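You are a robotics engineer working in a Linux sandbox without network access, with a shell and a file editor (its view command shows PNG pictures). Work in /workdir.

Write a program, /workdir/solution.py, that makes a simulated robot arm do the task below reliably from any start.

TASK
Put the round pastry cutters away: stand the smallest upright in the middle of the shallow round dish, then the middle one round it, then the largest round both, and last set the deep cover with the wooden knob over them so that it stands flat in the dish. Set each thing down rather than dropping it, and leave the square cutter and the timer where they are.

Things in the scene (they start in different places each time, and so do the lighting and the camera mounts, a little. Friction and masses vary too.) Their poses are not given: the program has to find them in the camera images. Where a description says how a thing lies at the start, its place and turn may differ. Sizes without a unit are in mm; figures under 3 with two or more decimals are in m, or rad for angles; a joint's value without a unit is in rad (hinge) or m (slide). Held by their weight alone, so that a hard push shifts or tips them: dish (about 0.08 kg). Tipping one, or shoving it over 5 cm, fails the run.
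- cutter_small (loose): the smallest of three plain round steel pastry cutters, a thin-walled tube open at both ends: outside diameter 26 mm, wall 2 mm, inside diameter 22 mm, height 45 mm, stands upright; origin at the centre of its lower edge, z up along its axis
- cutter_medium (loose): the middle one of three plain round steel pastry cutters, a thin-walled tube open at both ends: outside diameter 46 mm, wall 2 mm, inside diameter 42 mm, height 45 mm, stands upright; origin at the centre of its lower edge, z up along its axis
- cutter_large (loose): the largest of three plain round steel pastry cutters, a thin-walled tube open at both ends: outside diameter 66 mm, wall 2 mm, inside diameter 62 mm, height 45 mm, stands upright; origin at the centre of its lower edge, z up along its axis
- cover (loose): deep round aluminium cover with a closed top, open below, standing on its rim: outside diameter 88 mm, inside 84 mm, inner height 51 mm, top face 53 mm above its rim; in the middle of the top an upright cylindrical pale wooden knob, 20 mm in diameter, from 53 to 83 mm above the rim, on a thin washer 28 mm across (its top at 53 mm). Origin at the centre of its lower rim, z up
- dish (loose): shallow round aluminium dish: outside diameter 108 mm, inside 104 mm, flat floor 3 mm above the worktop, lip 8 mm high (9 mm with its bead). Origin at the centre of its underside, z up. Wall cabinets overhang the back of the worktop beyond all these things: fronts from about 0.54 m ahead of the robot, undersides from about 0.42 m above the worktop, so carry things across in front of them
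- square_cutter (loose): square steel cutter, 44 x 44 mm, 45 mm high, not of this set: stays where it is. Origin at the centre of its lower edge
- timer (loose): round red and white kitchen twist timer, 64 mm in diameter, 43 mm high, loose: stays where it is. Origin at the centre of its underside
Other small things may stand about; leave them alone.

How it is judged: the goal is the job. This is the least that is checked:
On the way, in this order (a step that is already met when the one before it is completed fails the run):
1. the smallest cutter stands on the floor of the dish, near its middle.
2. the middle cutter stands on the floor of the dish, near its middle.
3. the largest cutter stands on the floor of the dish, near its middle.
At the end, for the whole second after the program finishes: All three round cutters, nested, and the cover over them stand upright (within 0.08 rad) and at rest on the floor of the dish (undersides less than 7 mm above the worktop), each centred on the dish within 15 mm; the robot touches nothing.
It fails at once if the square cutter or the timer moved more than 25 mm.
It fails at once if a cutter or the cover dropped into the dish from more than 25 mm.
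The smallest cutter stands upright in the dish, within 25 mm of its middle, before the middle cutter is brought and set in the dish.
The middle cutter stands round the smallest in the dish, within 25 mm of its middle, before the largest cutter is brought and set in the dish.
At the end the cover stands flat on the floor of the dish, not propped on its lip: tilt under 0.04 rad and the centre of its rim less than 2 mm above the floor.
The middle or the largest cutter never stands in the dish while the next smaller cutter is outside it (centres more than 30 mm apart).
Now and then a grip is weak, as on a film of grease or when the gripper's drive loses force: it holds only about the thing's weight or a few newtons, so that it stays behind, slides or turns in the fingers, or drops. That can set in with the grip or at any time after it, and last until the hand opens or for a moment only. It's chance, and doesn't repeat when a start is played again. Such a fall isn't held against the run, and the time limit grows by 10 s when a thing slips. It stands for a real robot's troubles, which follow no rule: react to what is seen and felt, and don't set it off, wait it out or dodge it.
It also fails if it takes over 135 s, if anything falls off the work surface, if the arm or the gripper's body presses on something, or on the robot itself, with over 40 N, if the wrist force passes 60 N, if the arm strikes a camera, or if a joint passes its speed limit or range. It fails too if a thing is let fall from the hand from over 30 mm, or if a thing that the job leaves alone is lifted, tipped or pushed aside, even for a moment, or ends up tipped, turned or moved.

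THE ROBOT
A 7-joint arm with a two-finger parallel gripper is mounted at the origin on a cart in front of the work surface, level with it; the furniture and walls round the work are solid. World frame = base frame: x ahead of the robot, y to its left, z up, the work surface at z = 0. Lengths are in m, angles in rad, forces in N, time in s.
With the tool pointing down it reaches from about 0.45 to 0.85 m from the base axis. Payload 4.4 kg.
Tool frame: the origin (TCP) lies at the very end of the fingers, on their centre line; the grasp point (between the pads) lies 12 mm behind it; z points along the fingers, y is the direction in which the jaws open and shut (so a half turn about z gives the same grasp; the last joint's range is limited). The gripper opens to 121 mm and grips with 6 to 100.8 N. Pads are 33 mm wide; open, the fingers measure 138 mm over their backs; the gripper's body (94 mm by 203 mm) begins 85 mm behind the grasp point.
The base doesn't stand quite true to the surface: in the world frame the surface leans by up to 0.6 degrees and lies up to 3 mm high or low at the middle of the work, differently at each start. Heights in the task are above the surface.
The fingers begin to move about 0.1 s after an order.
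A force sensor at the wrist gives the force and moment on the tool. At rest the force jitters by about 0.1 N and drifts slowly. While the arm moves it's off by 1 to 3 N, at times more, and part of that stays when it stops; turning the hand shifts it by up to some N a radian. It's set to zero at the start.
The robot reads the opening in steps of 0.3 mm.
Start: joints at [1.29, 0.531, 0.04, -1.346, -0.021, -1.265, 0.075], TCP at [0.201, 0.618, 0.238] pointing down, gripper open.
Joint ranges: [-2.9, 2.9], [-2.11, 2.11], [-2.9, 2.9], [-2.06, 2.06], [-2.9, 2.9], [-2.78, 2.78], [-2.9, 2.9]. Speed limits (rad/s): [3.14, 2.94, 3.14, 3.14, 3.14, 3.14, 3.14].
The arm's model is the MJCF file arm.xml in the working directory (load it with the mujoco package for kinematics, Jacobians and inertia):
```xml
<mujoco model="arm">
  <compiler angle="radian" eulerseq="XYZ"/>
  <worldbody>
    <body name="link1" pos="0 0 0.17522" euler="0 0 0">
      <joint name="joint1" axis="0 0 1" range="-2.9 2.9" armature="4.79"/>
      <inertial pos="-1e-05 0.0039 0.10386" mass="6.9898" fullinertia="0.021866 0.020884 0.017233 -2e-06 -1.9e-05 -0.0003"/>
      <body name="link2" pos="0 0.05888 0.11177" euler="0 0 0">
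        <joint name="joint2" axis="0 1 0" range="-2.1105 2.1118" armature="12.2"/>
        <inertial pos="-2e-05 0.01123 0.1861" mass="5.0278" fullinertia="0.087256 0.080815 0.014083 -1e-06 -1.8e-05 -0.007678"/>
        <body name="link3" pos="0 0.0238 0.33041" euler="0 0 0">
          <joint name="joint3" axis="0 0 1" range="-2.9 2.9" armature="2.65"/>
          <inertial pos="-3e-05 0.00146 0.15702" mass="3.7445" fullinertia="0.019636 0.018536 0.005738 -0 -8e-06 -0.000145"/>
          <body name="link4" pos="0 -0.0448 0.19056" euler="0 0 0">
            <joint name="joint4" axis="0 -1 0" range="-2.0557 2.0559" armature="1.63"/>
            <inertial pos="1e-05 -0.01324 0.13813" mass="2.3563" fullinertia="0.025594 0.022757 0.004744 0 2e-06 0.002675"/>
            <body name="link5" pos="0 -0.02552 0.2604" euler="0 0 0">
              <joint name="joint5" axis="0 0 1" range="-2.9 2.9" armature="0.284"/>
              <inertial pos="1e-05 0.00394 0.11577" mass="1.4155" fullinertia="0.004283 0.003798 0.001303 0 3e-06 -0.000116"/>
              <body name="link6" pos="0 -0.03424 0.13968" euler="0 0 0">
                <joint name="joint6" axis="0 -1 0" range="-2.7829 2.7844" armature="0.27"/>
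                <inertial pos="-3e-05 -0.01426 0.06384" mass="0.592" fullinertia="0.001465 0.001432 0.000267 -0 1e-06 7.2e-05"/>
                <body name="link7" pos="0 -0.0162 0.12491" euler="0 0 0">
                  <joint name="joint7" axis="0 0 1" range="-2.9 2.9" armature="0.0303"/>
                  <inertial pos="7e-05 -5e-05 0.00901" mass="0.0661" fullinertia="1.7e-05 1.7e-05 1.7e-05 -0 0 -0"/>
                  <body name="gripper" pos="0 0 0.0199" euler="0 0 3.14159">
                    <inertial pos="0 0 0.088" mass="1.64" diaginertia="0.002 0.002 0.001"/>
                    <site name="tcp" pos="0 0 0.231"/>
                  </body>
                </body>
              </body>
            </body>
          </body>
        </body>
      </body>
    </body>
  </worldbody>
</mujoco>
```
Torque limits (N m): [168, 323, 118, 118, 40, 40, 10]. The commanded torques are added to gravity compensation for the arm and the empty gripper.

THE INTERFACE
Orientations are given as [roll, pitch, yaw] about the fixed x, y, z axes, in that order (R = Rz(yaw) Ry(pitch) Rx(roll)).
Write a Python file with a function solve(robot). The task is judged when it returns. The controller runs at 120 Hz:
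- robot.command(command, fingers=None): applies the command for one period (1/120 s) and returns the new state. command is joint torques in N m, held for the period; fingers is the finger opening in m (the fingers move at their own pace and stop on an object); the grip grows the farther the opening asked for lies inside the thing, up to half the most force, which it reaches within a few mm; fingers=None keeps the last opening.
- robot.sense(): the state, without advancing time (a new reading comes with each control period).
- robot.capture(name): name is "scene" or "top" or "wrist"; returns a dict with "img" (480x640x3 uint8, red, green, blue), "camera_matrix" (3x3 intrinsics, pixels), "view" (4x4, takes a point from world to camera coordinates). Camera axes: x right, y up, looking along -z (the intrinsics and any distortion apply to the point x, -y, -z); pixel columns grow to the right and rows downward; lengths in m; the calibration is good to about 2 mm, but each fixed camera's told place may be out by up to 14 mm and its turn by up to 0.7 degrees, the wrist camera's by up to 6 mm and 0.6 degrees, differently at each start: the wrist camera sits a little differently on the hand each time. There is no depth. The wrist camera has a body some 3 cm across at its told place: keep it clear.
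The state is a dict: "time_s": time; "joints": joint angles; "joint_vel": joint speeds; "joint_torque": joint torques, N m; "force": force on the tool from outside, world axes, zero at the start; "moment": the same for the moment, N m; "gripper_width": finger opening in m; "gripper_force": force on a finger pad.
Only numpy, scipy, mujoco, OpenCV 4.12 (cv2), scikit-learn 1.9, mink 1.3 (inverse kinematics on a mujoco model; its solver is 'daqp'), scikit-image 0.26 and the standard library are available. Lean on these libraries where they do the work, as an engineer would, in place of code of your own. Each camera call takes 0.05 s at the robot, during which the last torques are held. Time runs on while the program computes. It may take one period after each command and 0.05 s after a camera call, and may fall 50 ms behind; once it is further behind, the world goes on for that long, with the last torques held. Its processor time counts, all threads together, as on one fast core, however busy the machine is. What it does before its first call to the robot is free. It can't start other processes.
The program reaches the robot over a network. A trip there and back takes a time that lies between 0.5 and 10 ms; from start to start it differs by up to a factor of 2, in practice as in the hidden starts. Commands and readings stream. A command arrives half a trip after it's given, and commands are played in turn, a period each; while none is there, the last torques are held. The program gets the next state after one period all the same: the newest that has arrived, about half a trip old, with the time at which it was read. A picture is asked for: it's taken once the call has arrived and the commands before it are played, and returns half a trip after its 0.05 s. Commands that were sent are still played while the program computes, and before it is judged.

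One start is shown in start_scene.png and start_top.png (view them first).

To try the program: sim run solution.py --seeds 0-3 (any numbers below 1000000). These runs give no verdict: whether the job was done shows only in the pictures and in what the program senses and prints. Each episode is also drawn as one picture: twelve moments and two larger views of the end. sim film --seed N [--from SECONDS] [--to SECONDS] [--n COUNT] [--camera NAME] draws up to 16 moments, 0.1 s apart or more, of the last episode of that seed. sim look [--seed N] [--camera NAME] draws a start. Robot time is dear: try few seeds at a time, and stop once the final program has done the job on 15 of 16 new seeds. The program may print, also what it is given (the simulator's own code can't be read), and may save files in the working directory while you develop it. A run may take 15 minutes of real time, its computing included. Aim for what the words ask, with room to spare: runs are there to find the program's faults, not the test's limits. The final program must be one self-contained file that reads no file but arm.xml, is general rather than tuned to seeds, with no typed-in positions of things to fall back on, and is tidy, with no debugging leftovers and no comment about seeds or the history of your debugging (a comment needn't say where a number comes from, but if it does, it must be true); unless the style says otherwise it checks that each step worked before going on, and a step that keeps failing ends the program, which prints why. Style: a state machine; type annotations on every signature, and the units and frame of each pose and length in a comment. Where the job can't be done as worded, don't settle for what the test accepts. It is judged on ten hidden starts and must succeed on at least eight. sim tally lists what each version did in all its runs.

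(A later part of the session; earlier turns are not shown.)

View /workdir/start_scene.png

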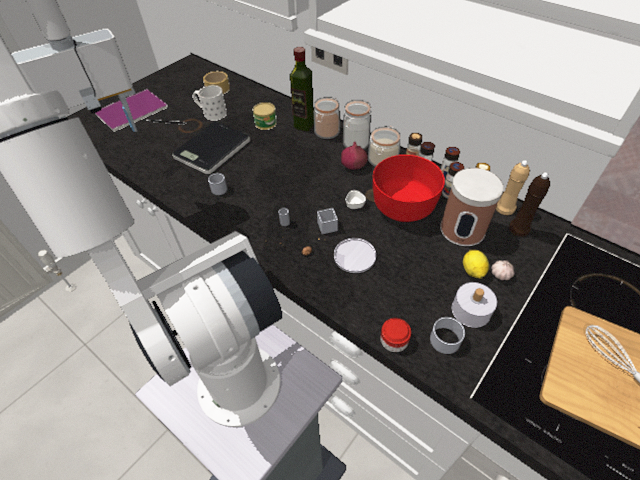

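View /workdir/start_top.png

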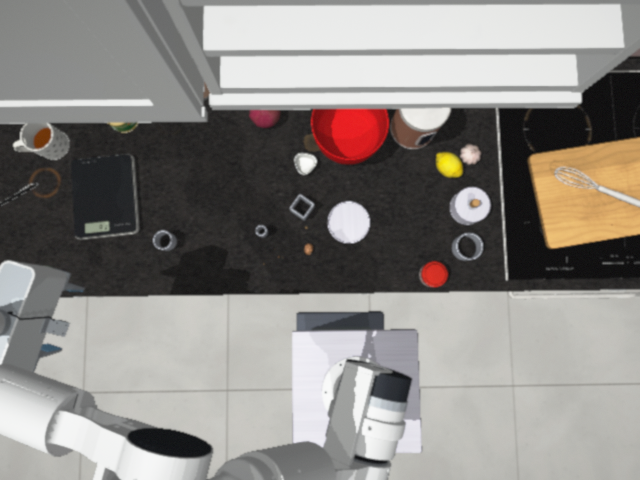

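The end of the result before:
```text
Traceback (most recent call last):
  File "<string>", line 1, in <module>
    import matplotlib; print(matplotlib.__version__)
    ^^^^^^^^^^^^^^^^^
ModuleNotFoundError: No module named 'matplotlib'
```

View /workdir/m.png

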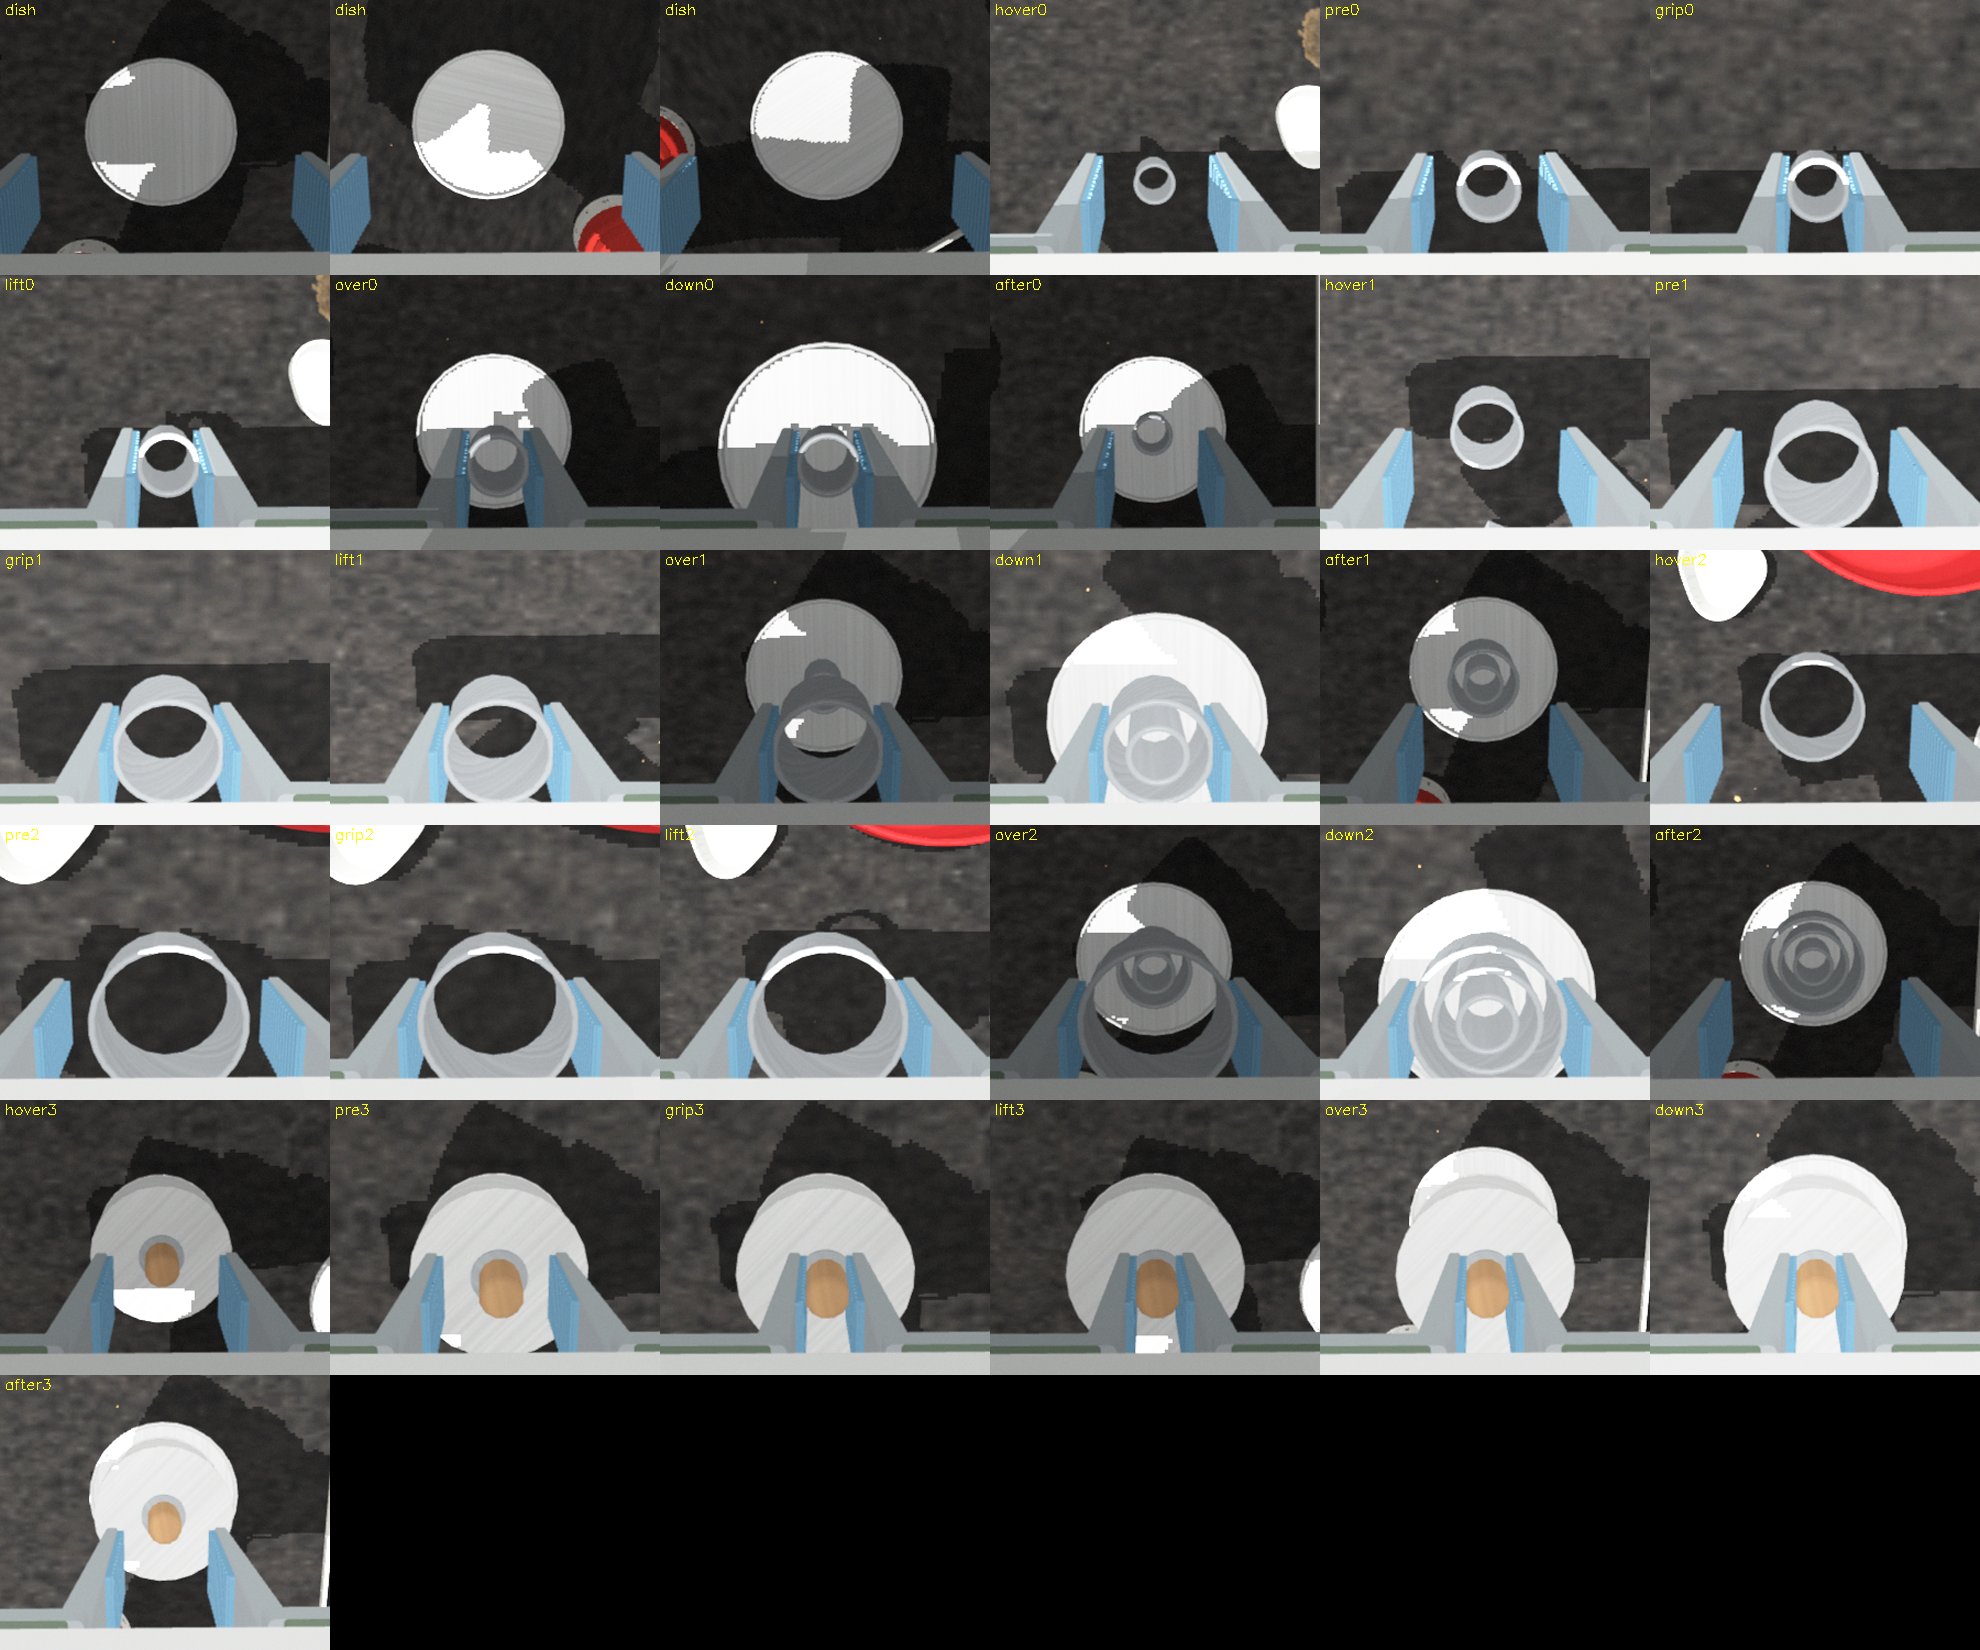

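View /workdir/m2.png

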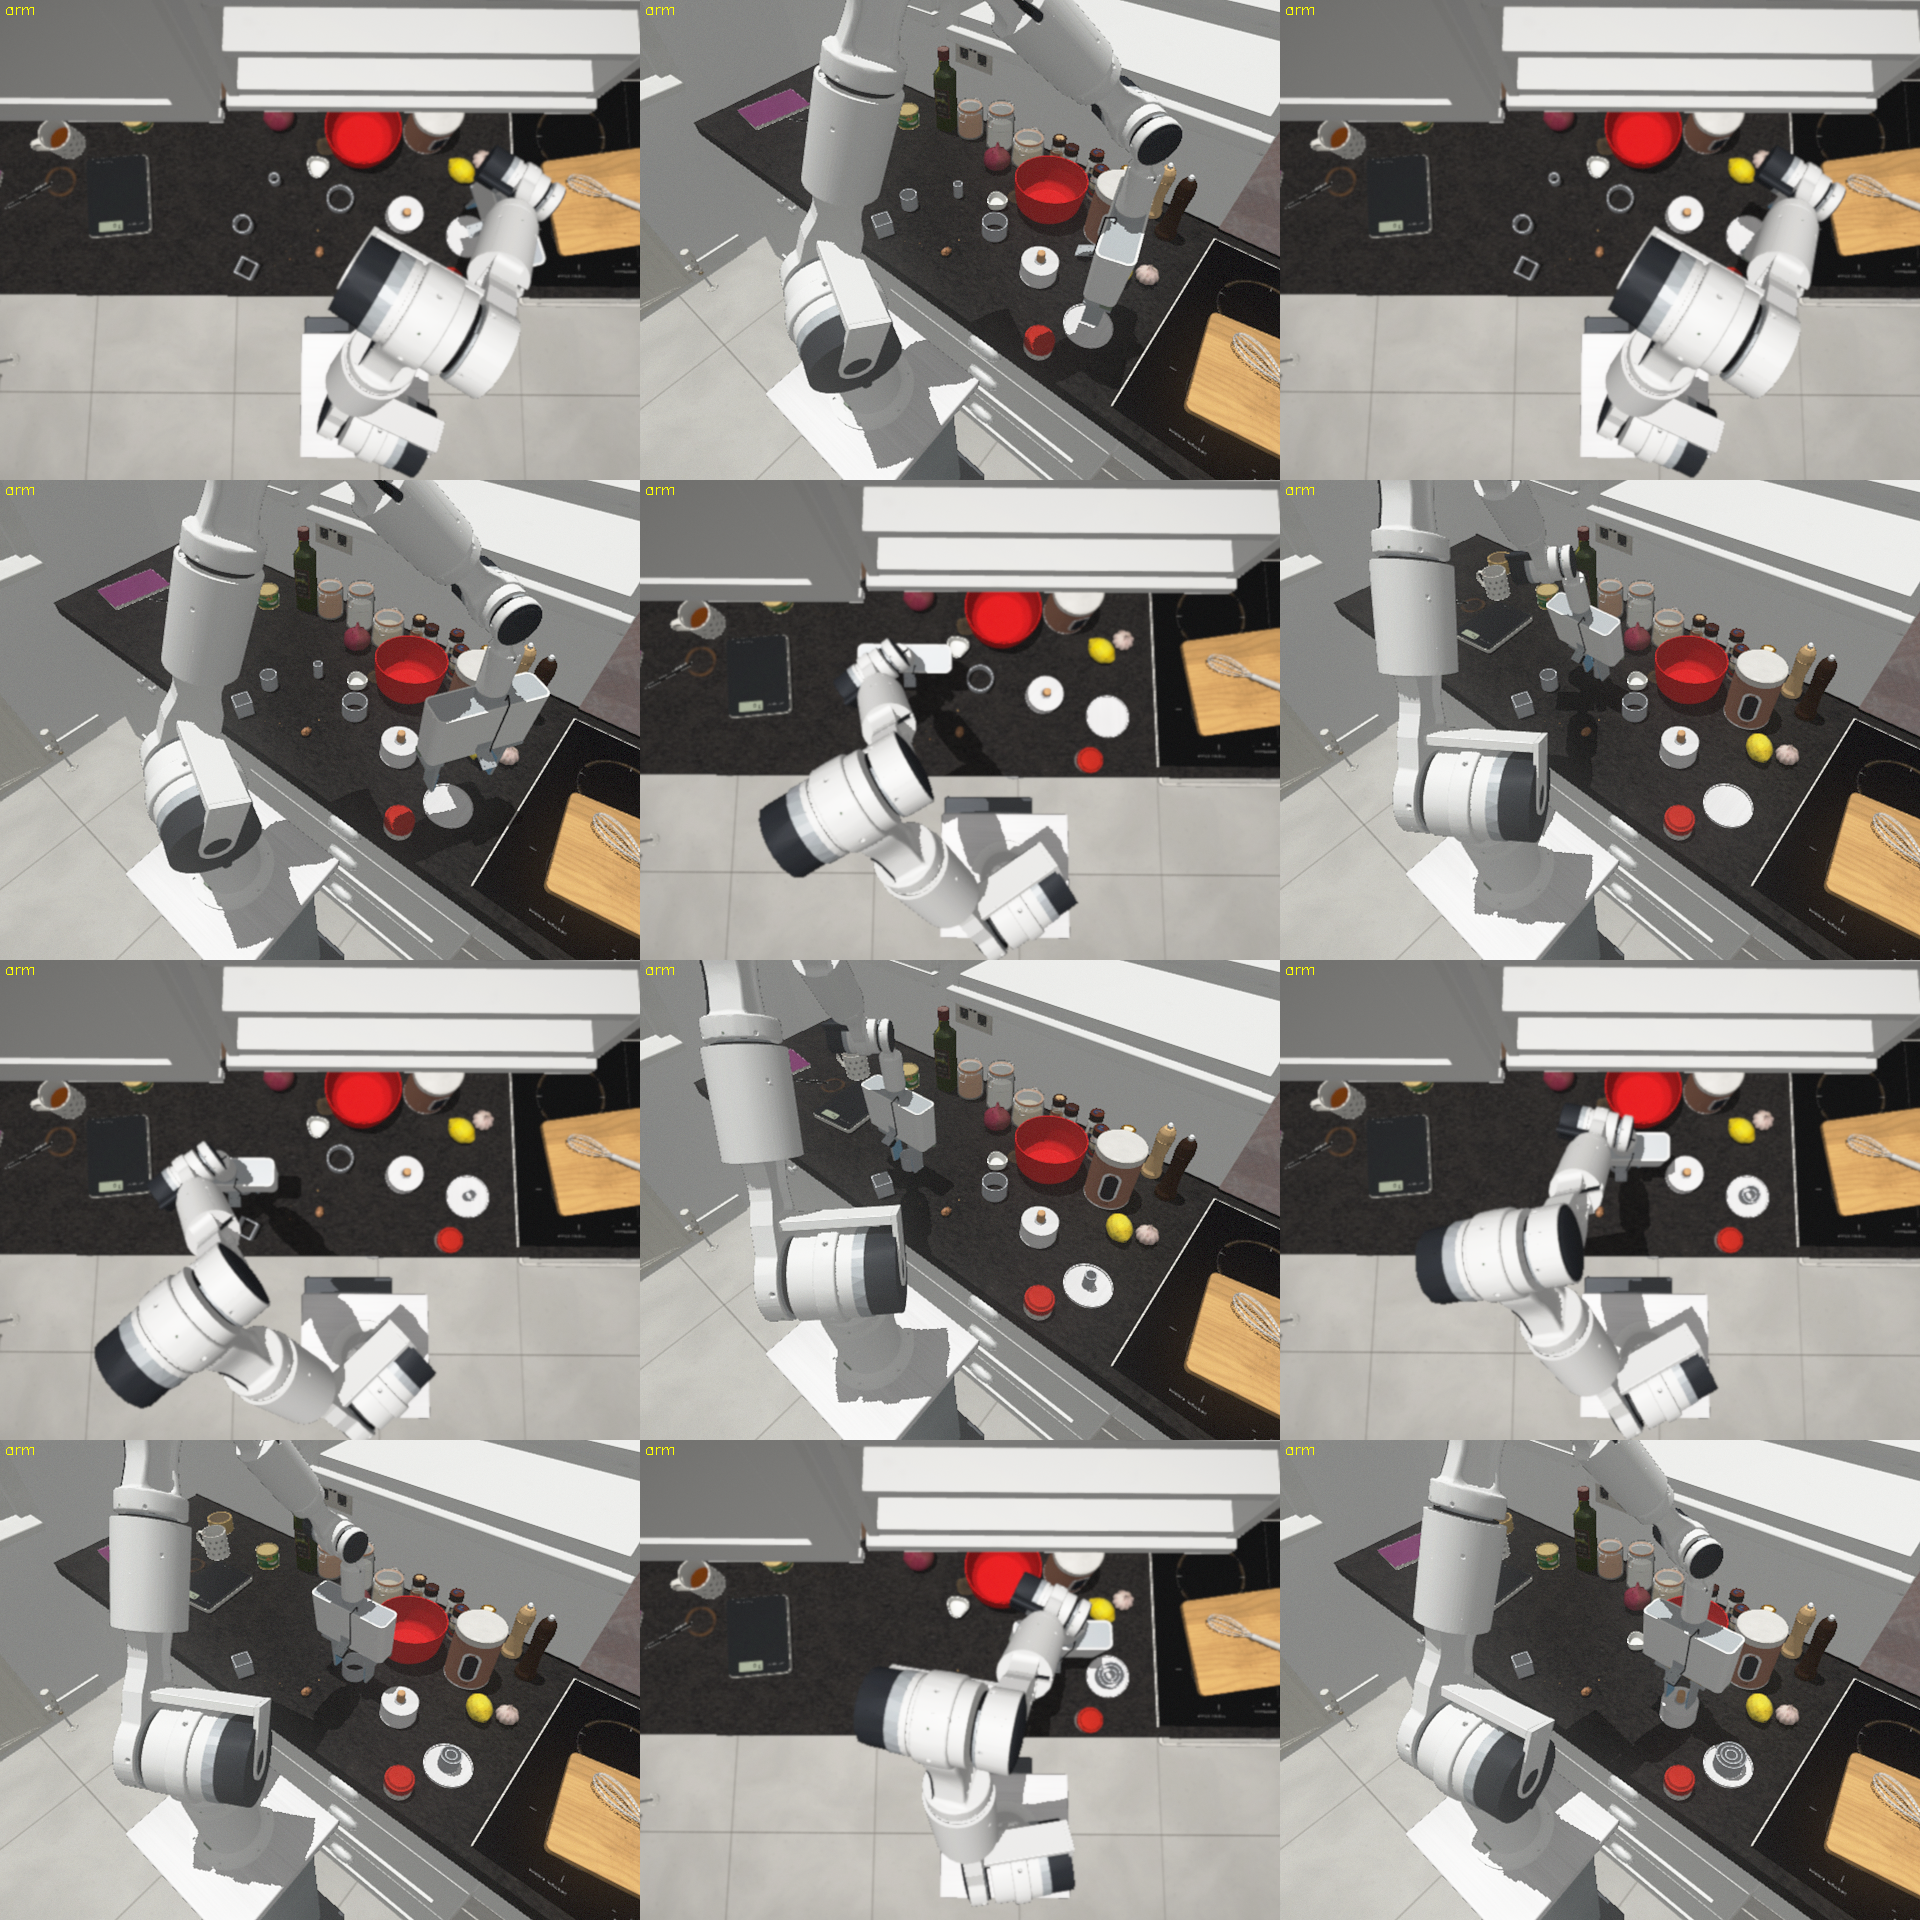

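```bash
cd /workdir; cat > plot.py <<'E'
import numpy as np,cv2
def plot(t,rows,fn,W=1900,H=170):
    out=[]
    for name,Y in rows:
        Y=np.array(Y,float).reshape(len(t),-1);im=np.full((H,W,3),255,np.uint8);lo,hi=np.nanmin(Y),np.nanmax(Y)+1e-9
        x=(t-t[0])/(t[-1]-t[0])*(W-1);step=max(1,int((t[-1]-t[0])/30))
        for s in np.arange(np.ceil(t[0]),t[-1],step):
            u=int((s-t[0])/(t[-1]-t[0])*(W-1));cv2.line(im,(u,0),(u,H),(225,)*3);cv2.putText(im,'%d'%s,(u,H-3),0,.35,(0,0,0))
        y0=int(H-5-(0-lo)/(hi-lo)*(H-10));cv2.line(im,(0,y0),(W,y0),(200,)*3)
        for k in range(Y.shape[1]):
            cv2.polylines(im,[np.c_[x,H-5-(Y[:,k]-lo)/(hi-lo)*(H-10)].astype(np.int32)],False,[(0,0,255),(0,160,0),(255,0,0),(0,0,0),(200,0,200),(0,180,180),(180,180,0)][k])
        cv2.putText(im,'%s [%.3g, %.3g]'%(name,lo,hi),(4,14),0,.5,(0,0,0));im[-1]=0;out.append(im)
    cv2.imwrite(fn,np.vstack(out))
E
cat > a2.py <<'E'
import pickle,glob,numpy as np,mujoco
from plot import plot
np.set_printoptions(precision=3,suppress=True)
log,caps=pickle.load(open(sorted(glob.glob('data/p1_*'))[-1],'rb'))
L={k:np.array([l[k] for l in log]) for k in log[0]}
m=mujoco.MjModel.from_xml_path('arm.xml');m.opt.gravity[:]=0;D=mujoco.MjData(m)
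P=[];ff=[]
for l in log:
    D.qpos[:]=l['joints'];D.qvel[:]=l['qdr'];D.qacc[:]=l['qddr'];mujoco.mj_inverse(m,D);P.append(D.site_xpos[0].copy());ff.append(D.qfrc_inverse.copy())
P=np.array(P);r=L['tau']-np.array(ff)
for j in range(7):
    v=L['qdr'][:,j];k=abs(v)>.03
    A=np.c_[np.sign(v),v,L['qddr'][:,j],np.ones(len(v))][k];x=np.linalg.lstsq(A,r[k,j],rcond=None)[0];print(j,x,(A@x-r[k,j]).std())
plot(L['time_s'],[('p',P),('err mm',(P-L['p'][:,:3])*1e3),('qerr',L['joints']-L['qr']),('q',L['joints']),('resid tau',r),('F',L['force']),('M',L['moment']),('w',np.c_[L['gripper_width'],L['f']]),('gf',L['gripper_force'])],'m.png')
print(L['joints'].min(0),L['joints'].max(0))
E
python a2.py
```

View /workdir/m.png

```text
0 [ 2.613  2.342  0.031 -0.016] 0.20417043240146018
1 [ 3.685  1.52   0.114 -0.239] 0.5472195604814022
2 [ 1.991  1.29   0.048 -0.025] 0.193524875123418
3 [1.585 0.804 0.228 0.049] 0.19276675882892927
4 [ 0.456  0.337  0.005 -0.011] 0.07620987545904964
5 [0.547 0.458 0.01  0.004] 0.09110697181089311
6 [ 0.129  0.214 -0.002 -0.001] 0.03084477677305386
[-0.436  0.246 -0.863 -1.992 -0.184 -1.265 -1.694] [ 1.29   0.831  0.04  -1.346  1.2   -0.407  0.728]
```

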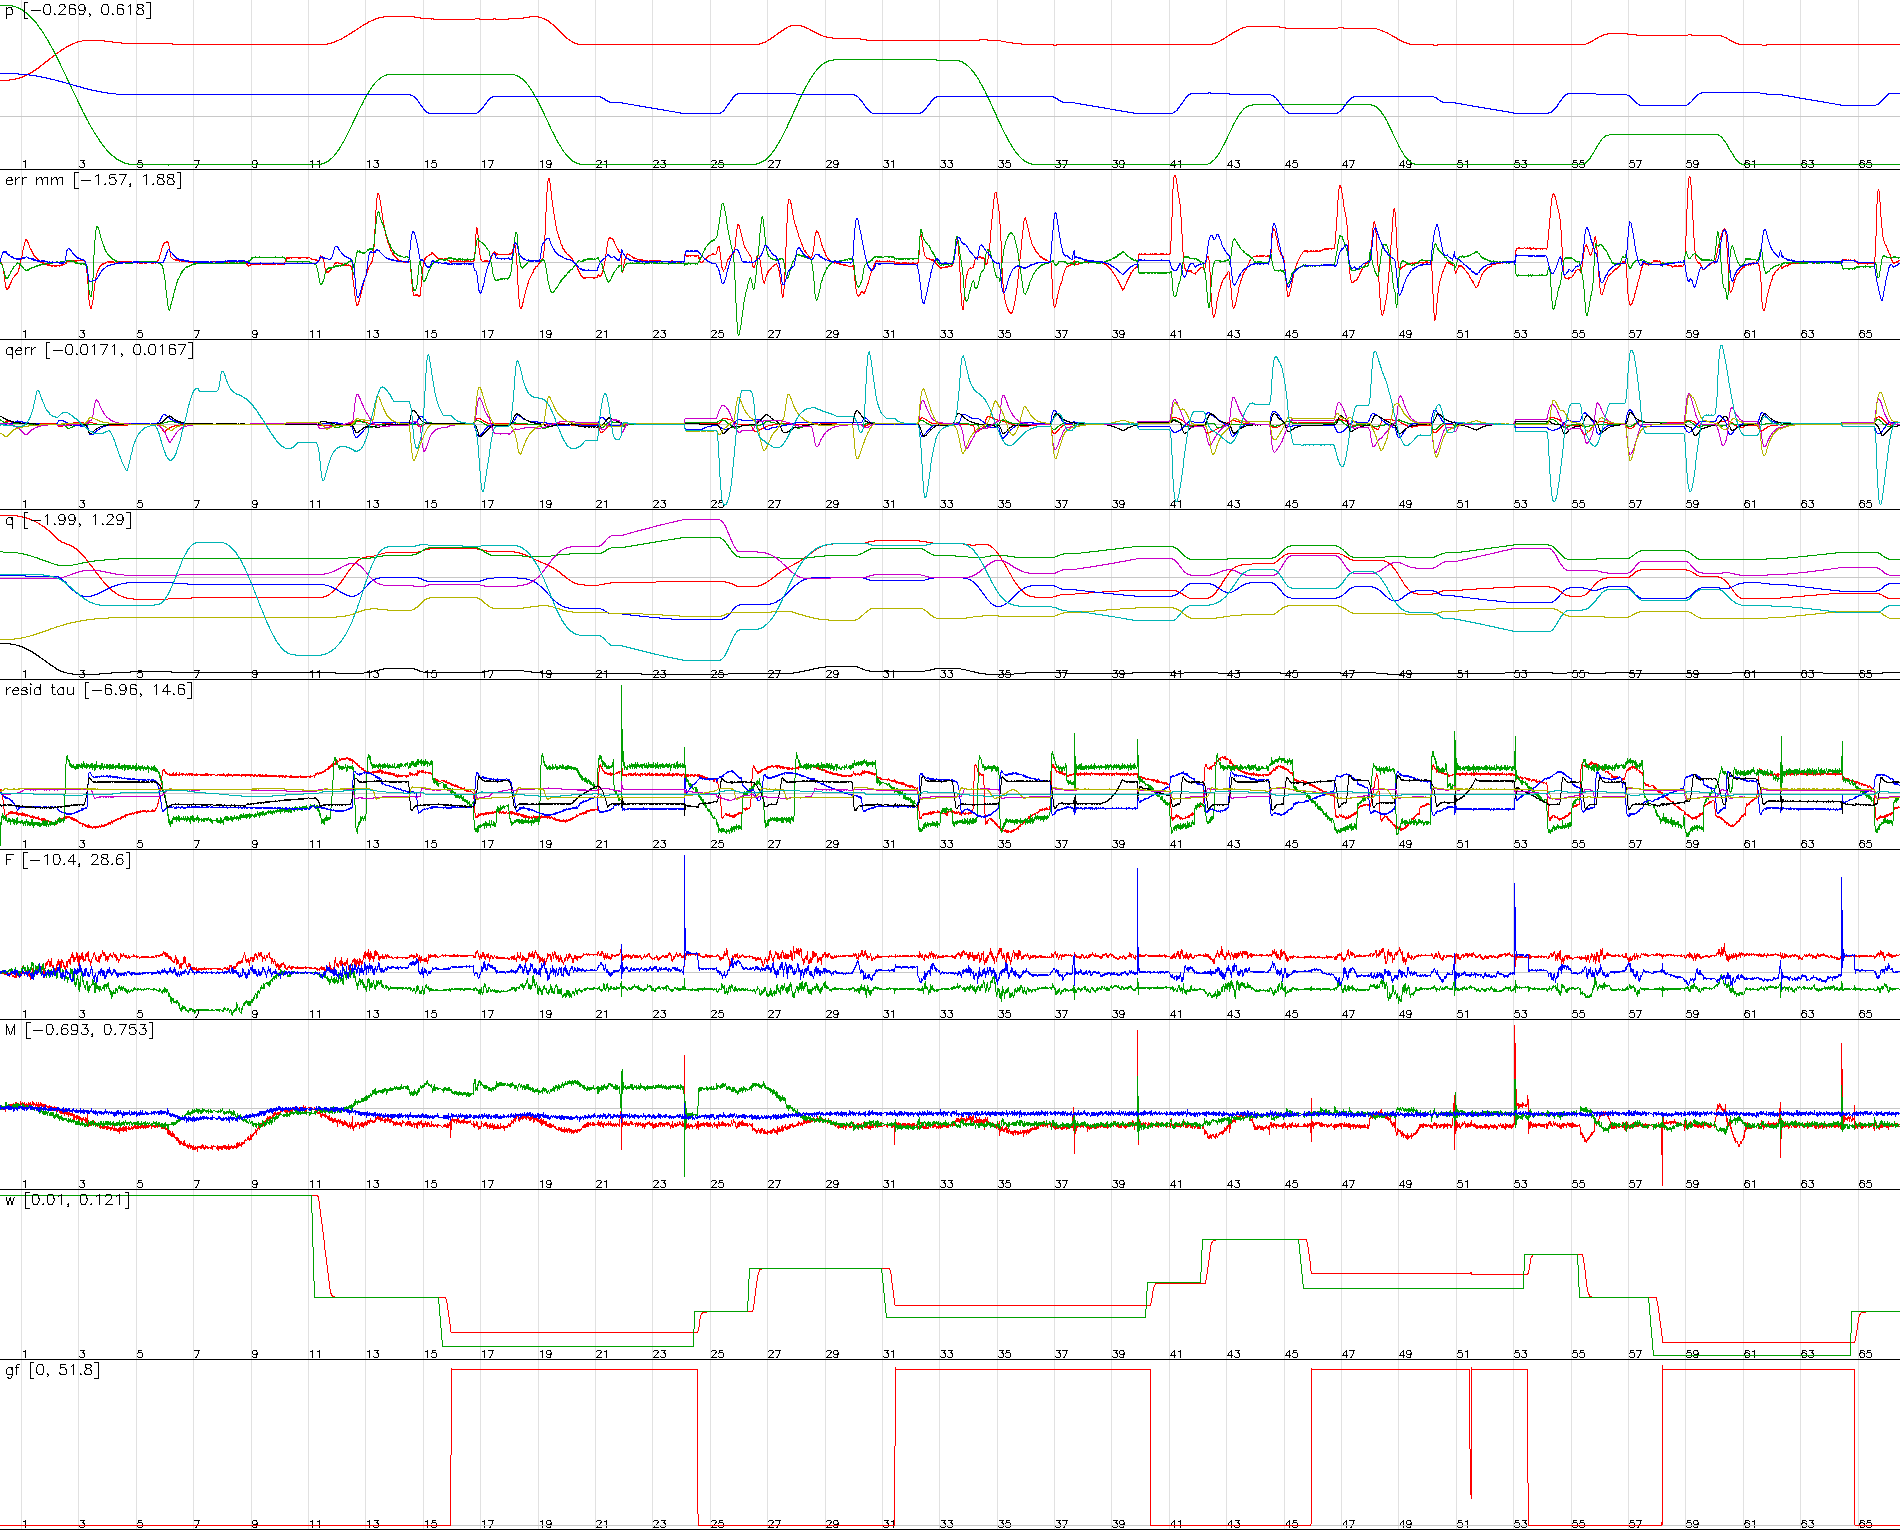

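```bash
cd /workdir; cat > a3.py <<'E'
exec(open('a1.py').read().split('cv2.imwrite')[0])
o=[]
for tag in ['dish','after0','after2','after3','over1','over3','hover0','hover3']:
    c=[c for c in W if c['tag']==tag][0];im=c['img'][160:360,220:440]
    g=cv2.GaussianBlur(im.astype(np.float32),(0,0),.8).mean(2)
    gx,gy=cv2.Sobel(g,-1,1,0),cv2.Sobel(g,-1,0,1)
    e=cv2.Canny((gx*8).astype(np.int16),(gy*8).astype(np.int16),64*1.2,64*2.,L2gradient=True)
    o.append(np.hstack([cv2.resize(im[:,:,::-1],None,fx=2.2,fy=2.2,interpolation=cv2.INTER_CUBIC),cv2.resize(cv2.cvtColor(e,8),None,fx=2.2,fy=2.2,interpolation=0)]))
cv2.imwrite('m.png',np.vstack([np.hstack(o[i:i+2]) for i in range(0,8,2)]))
E
python a3.py
```

View /workdir/m.png

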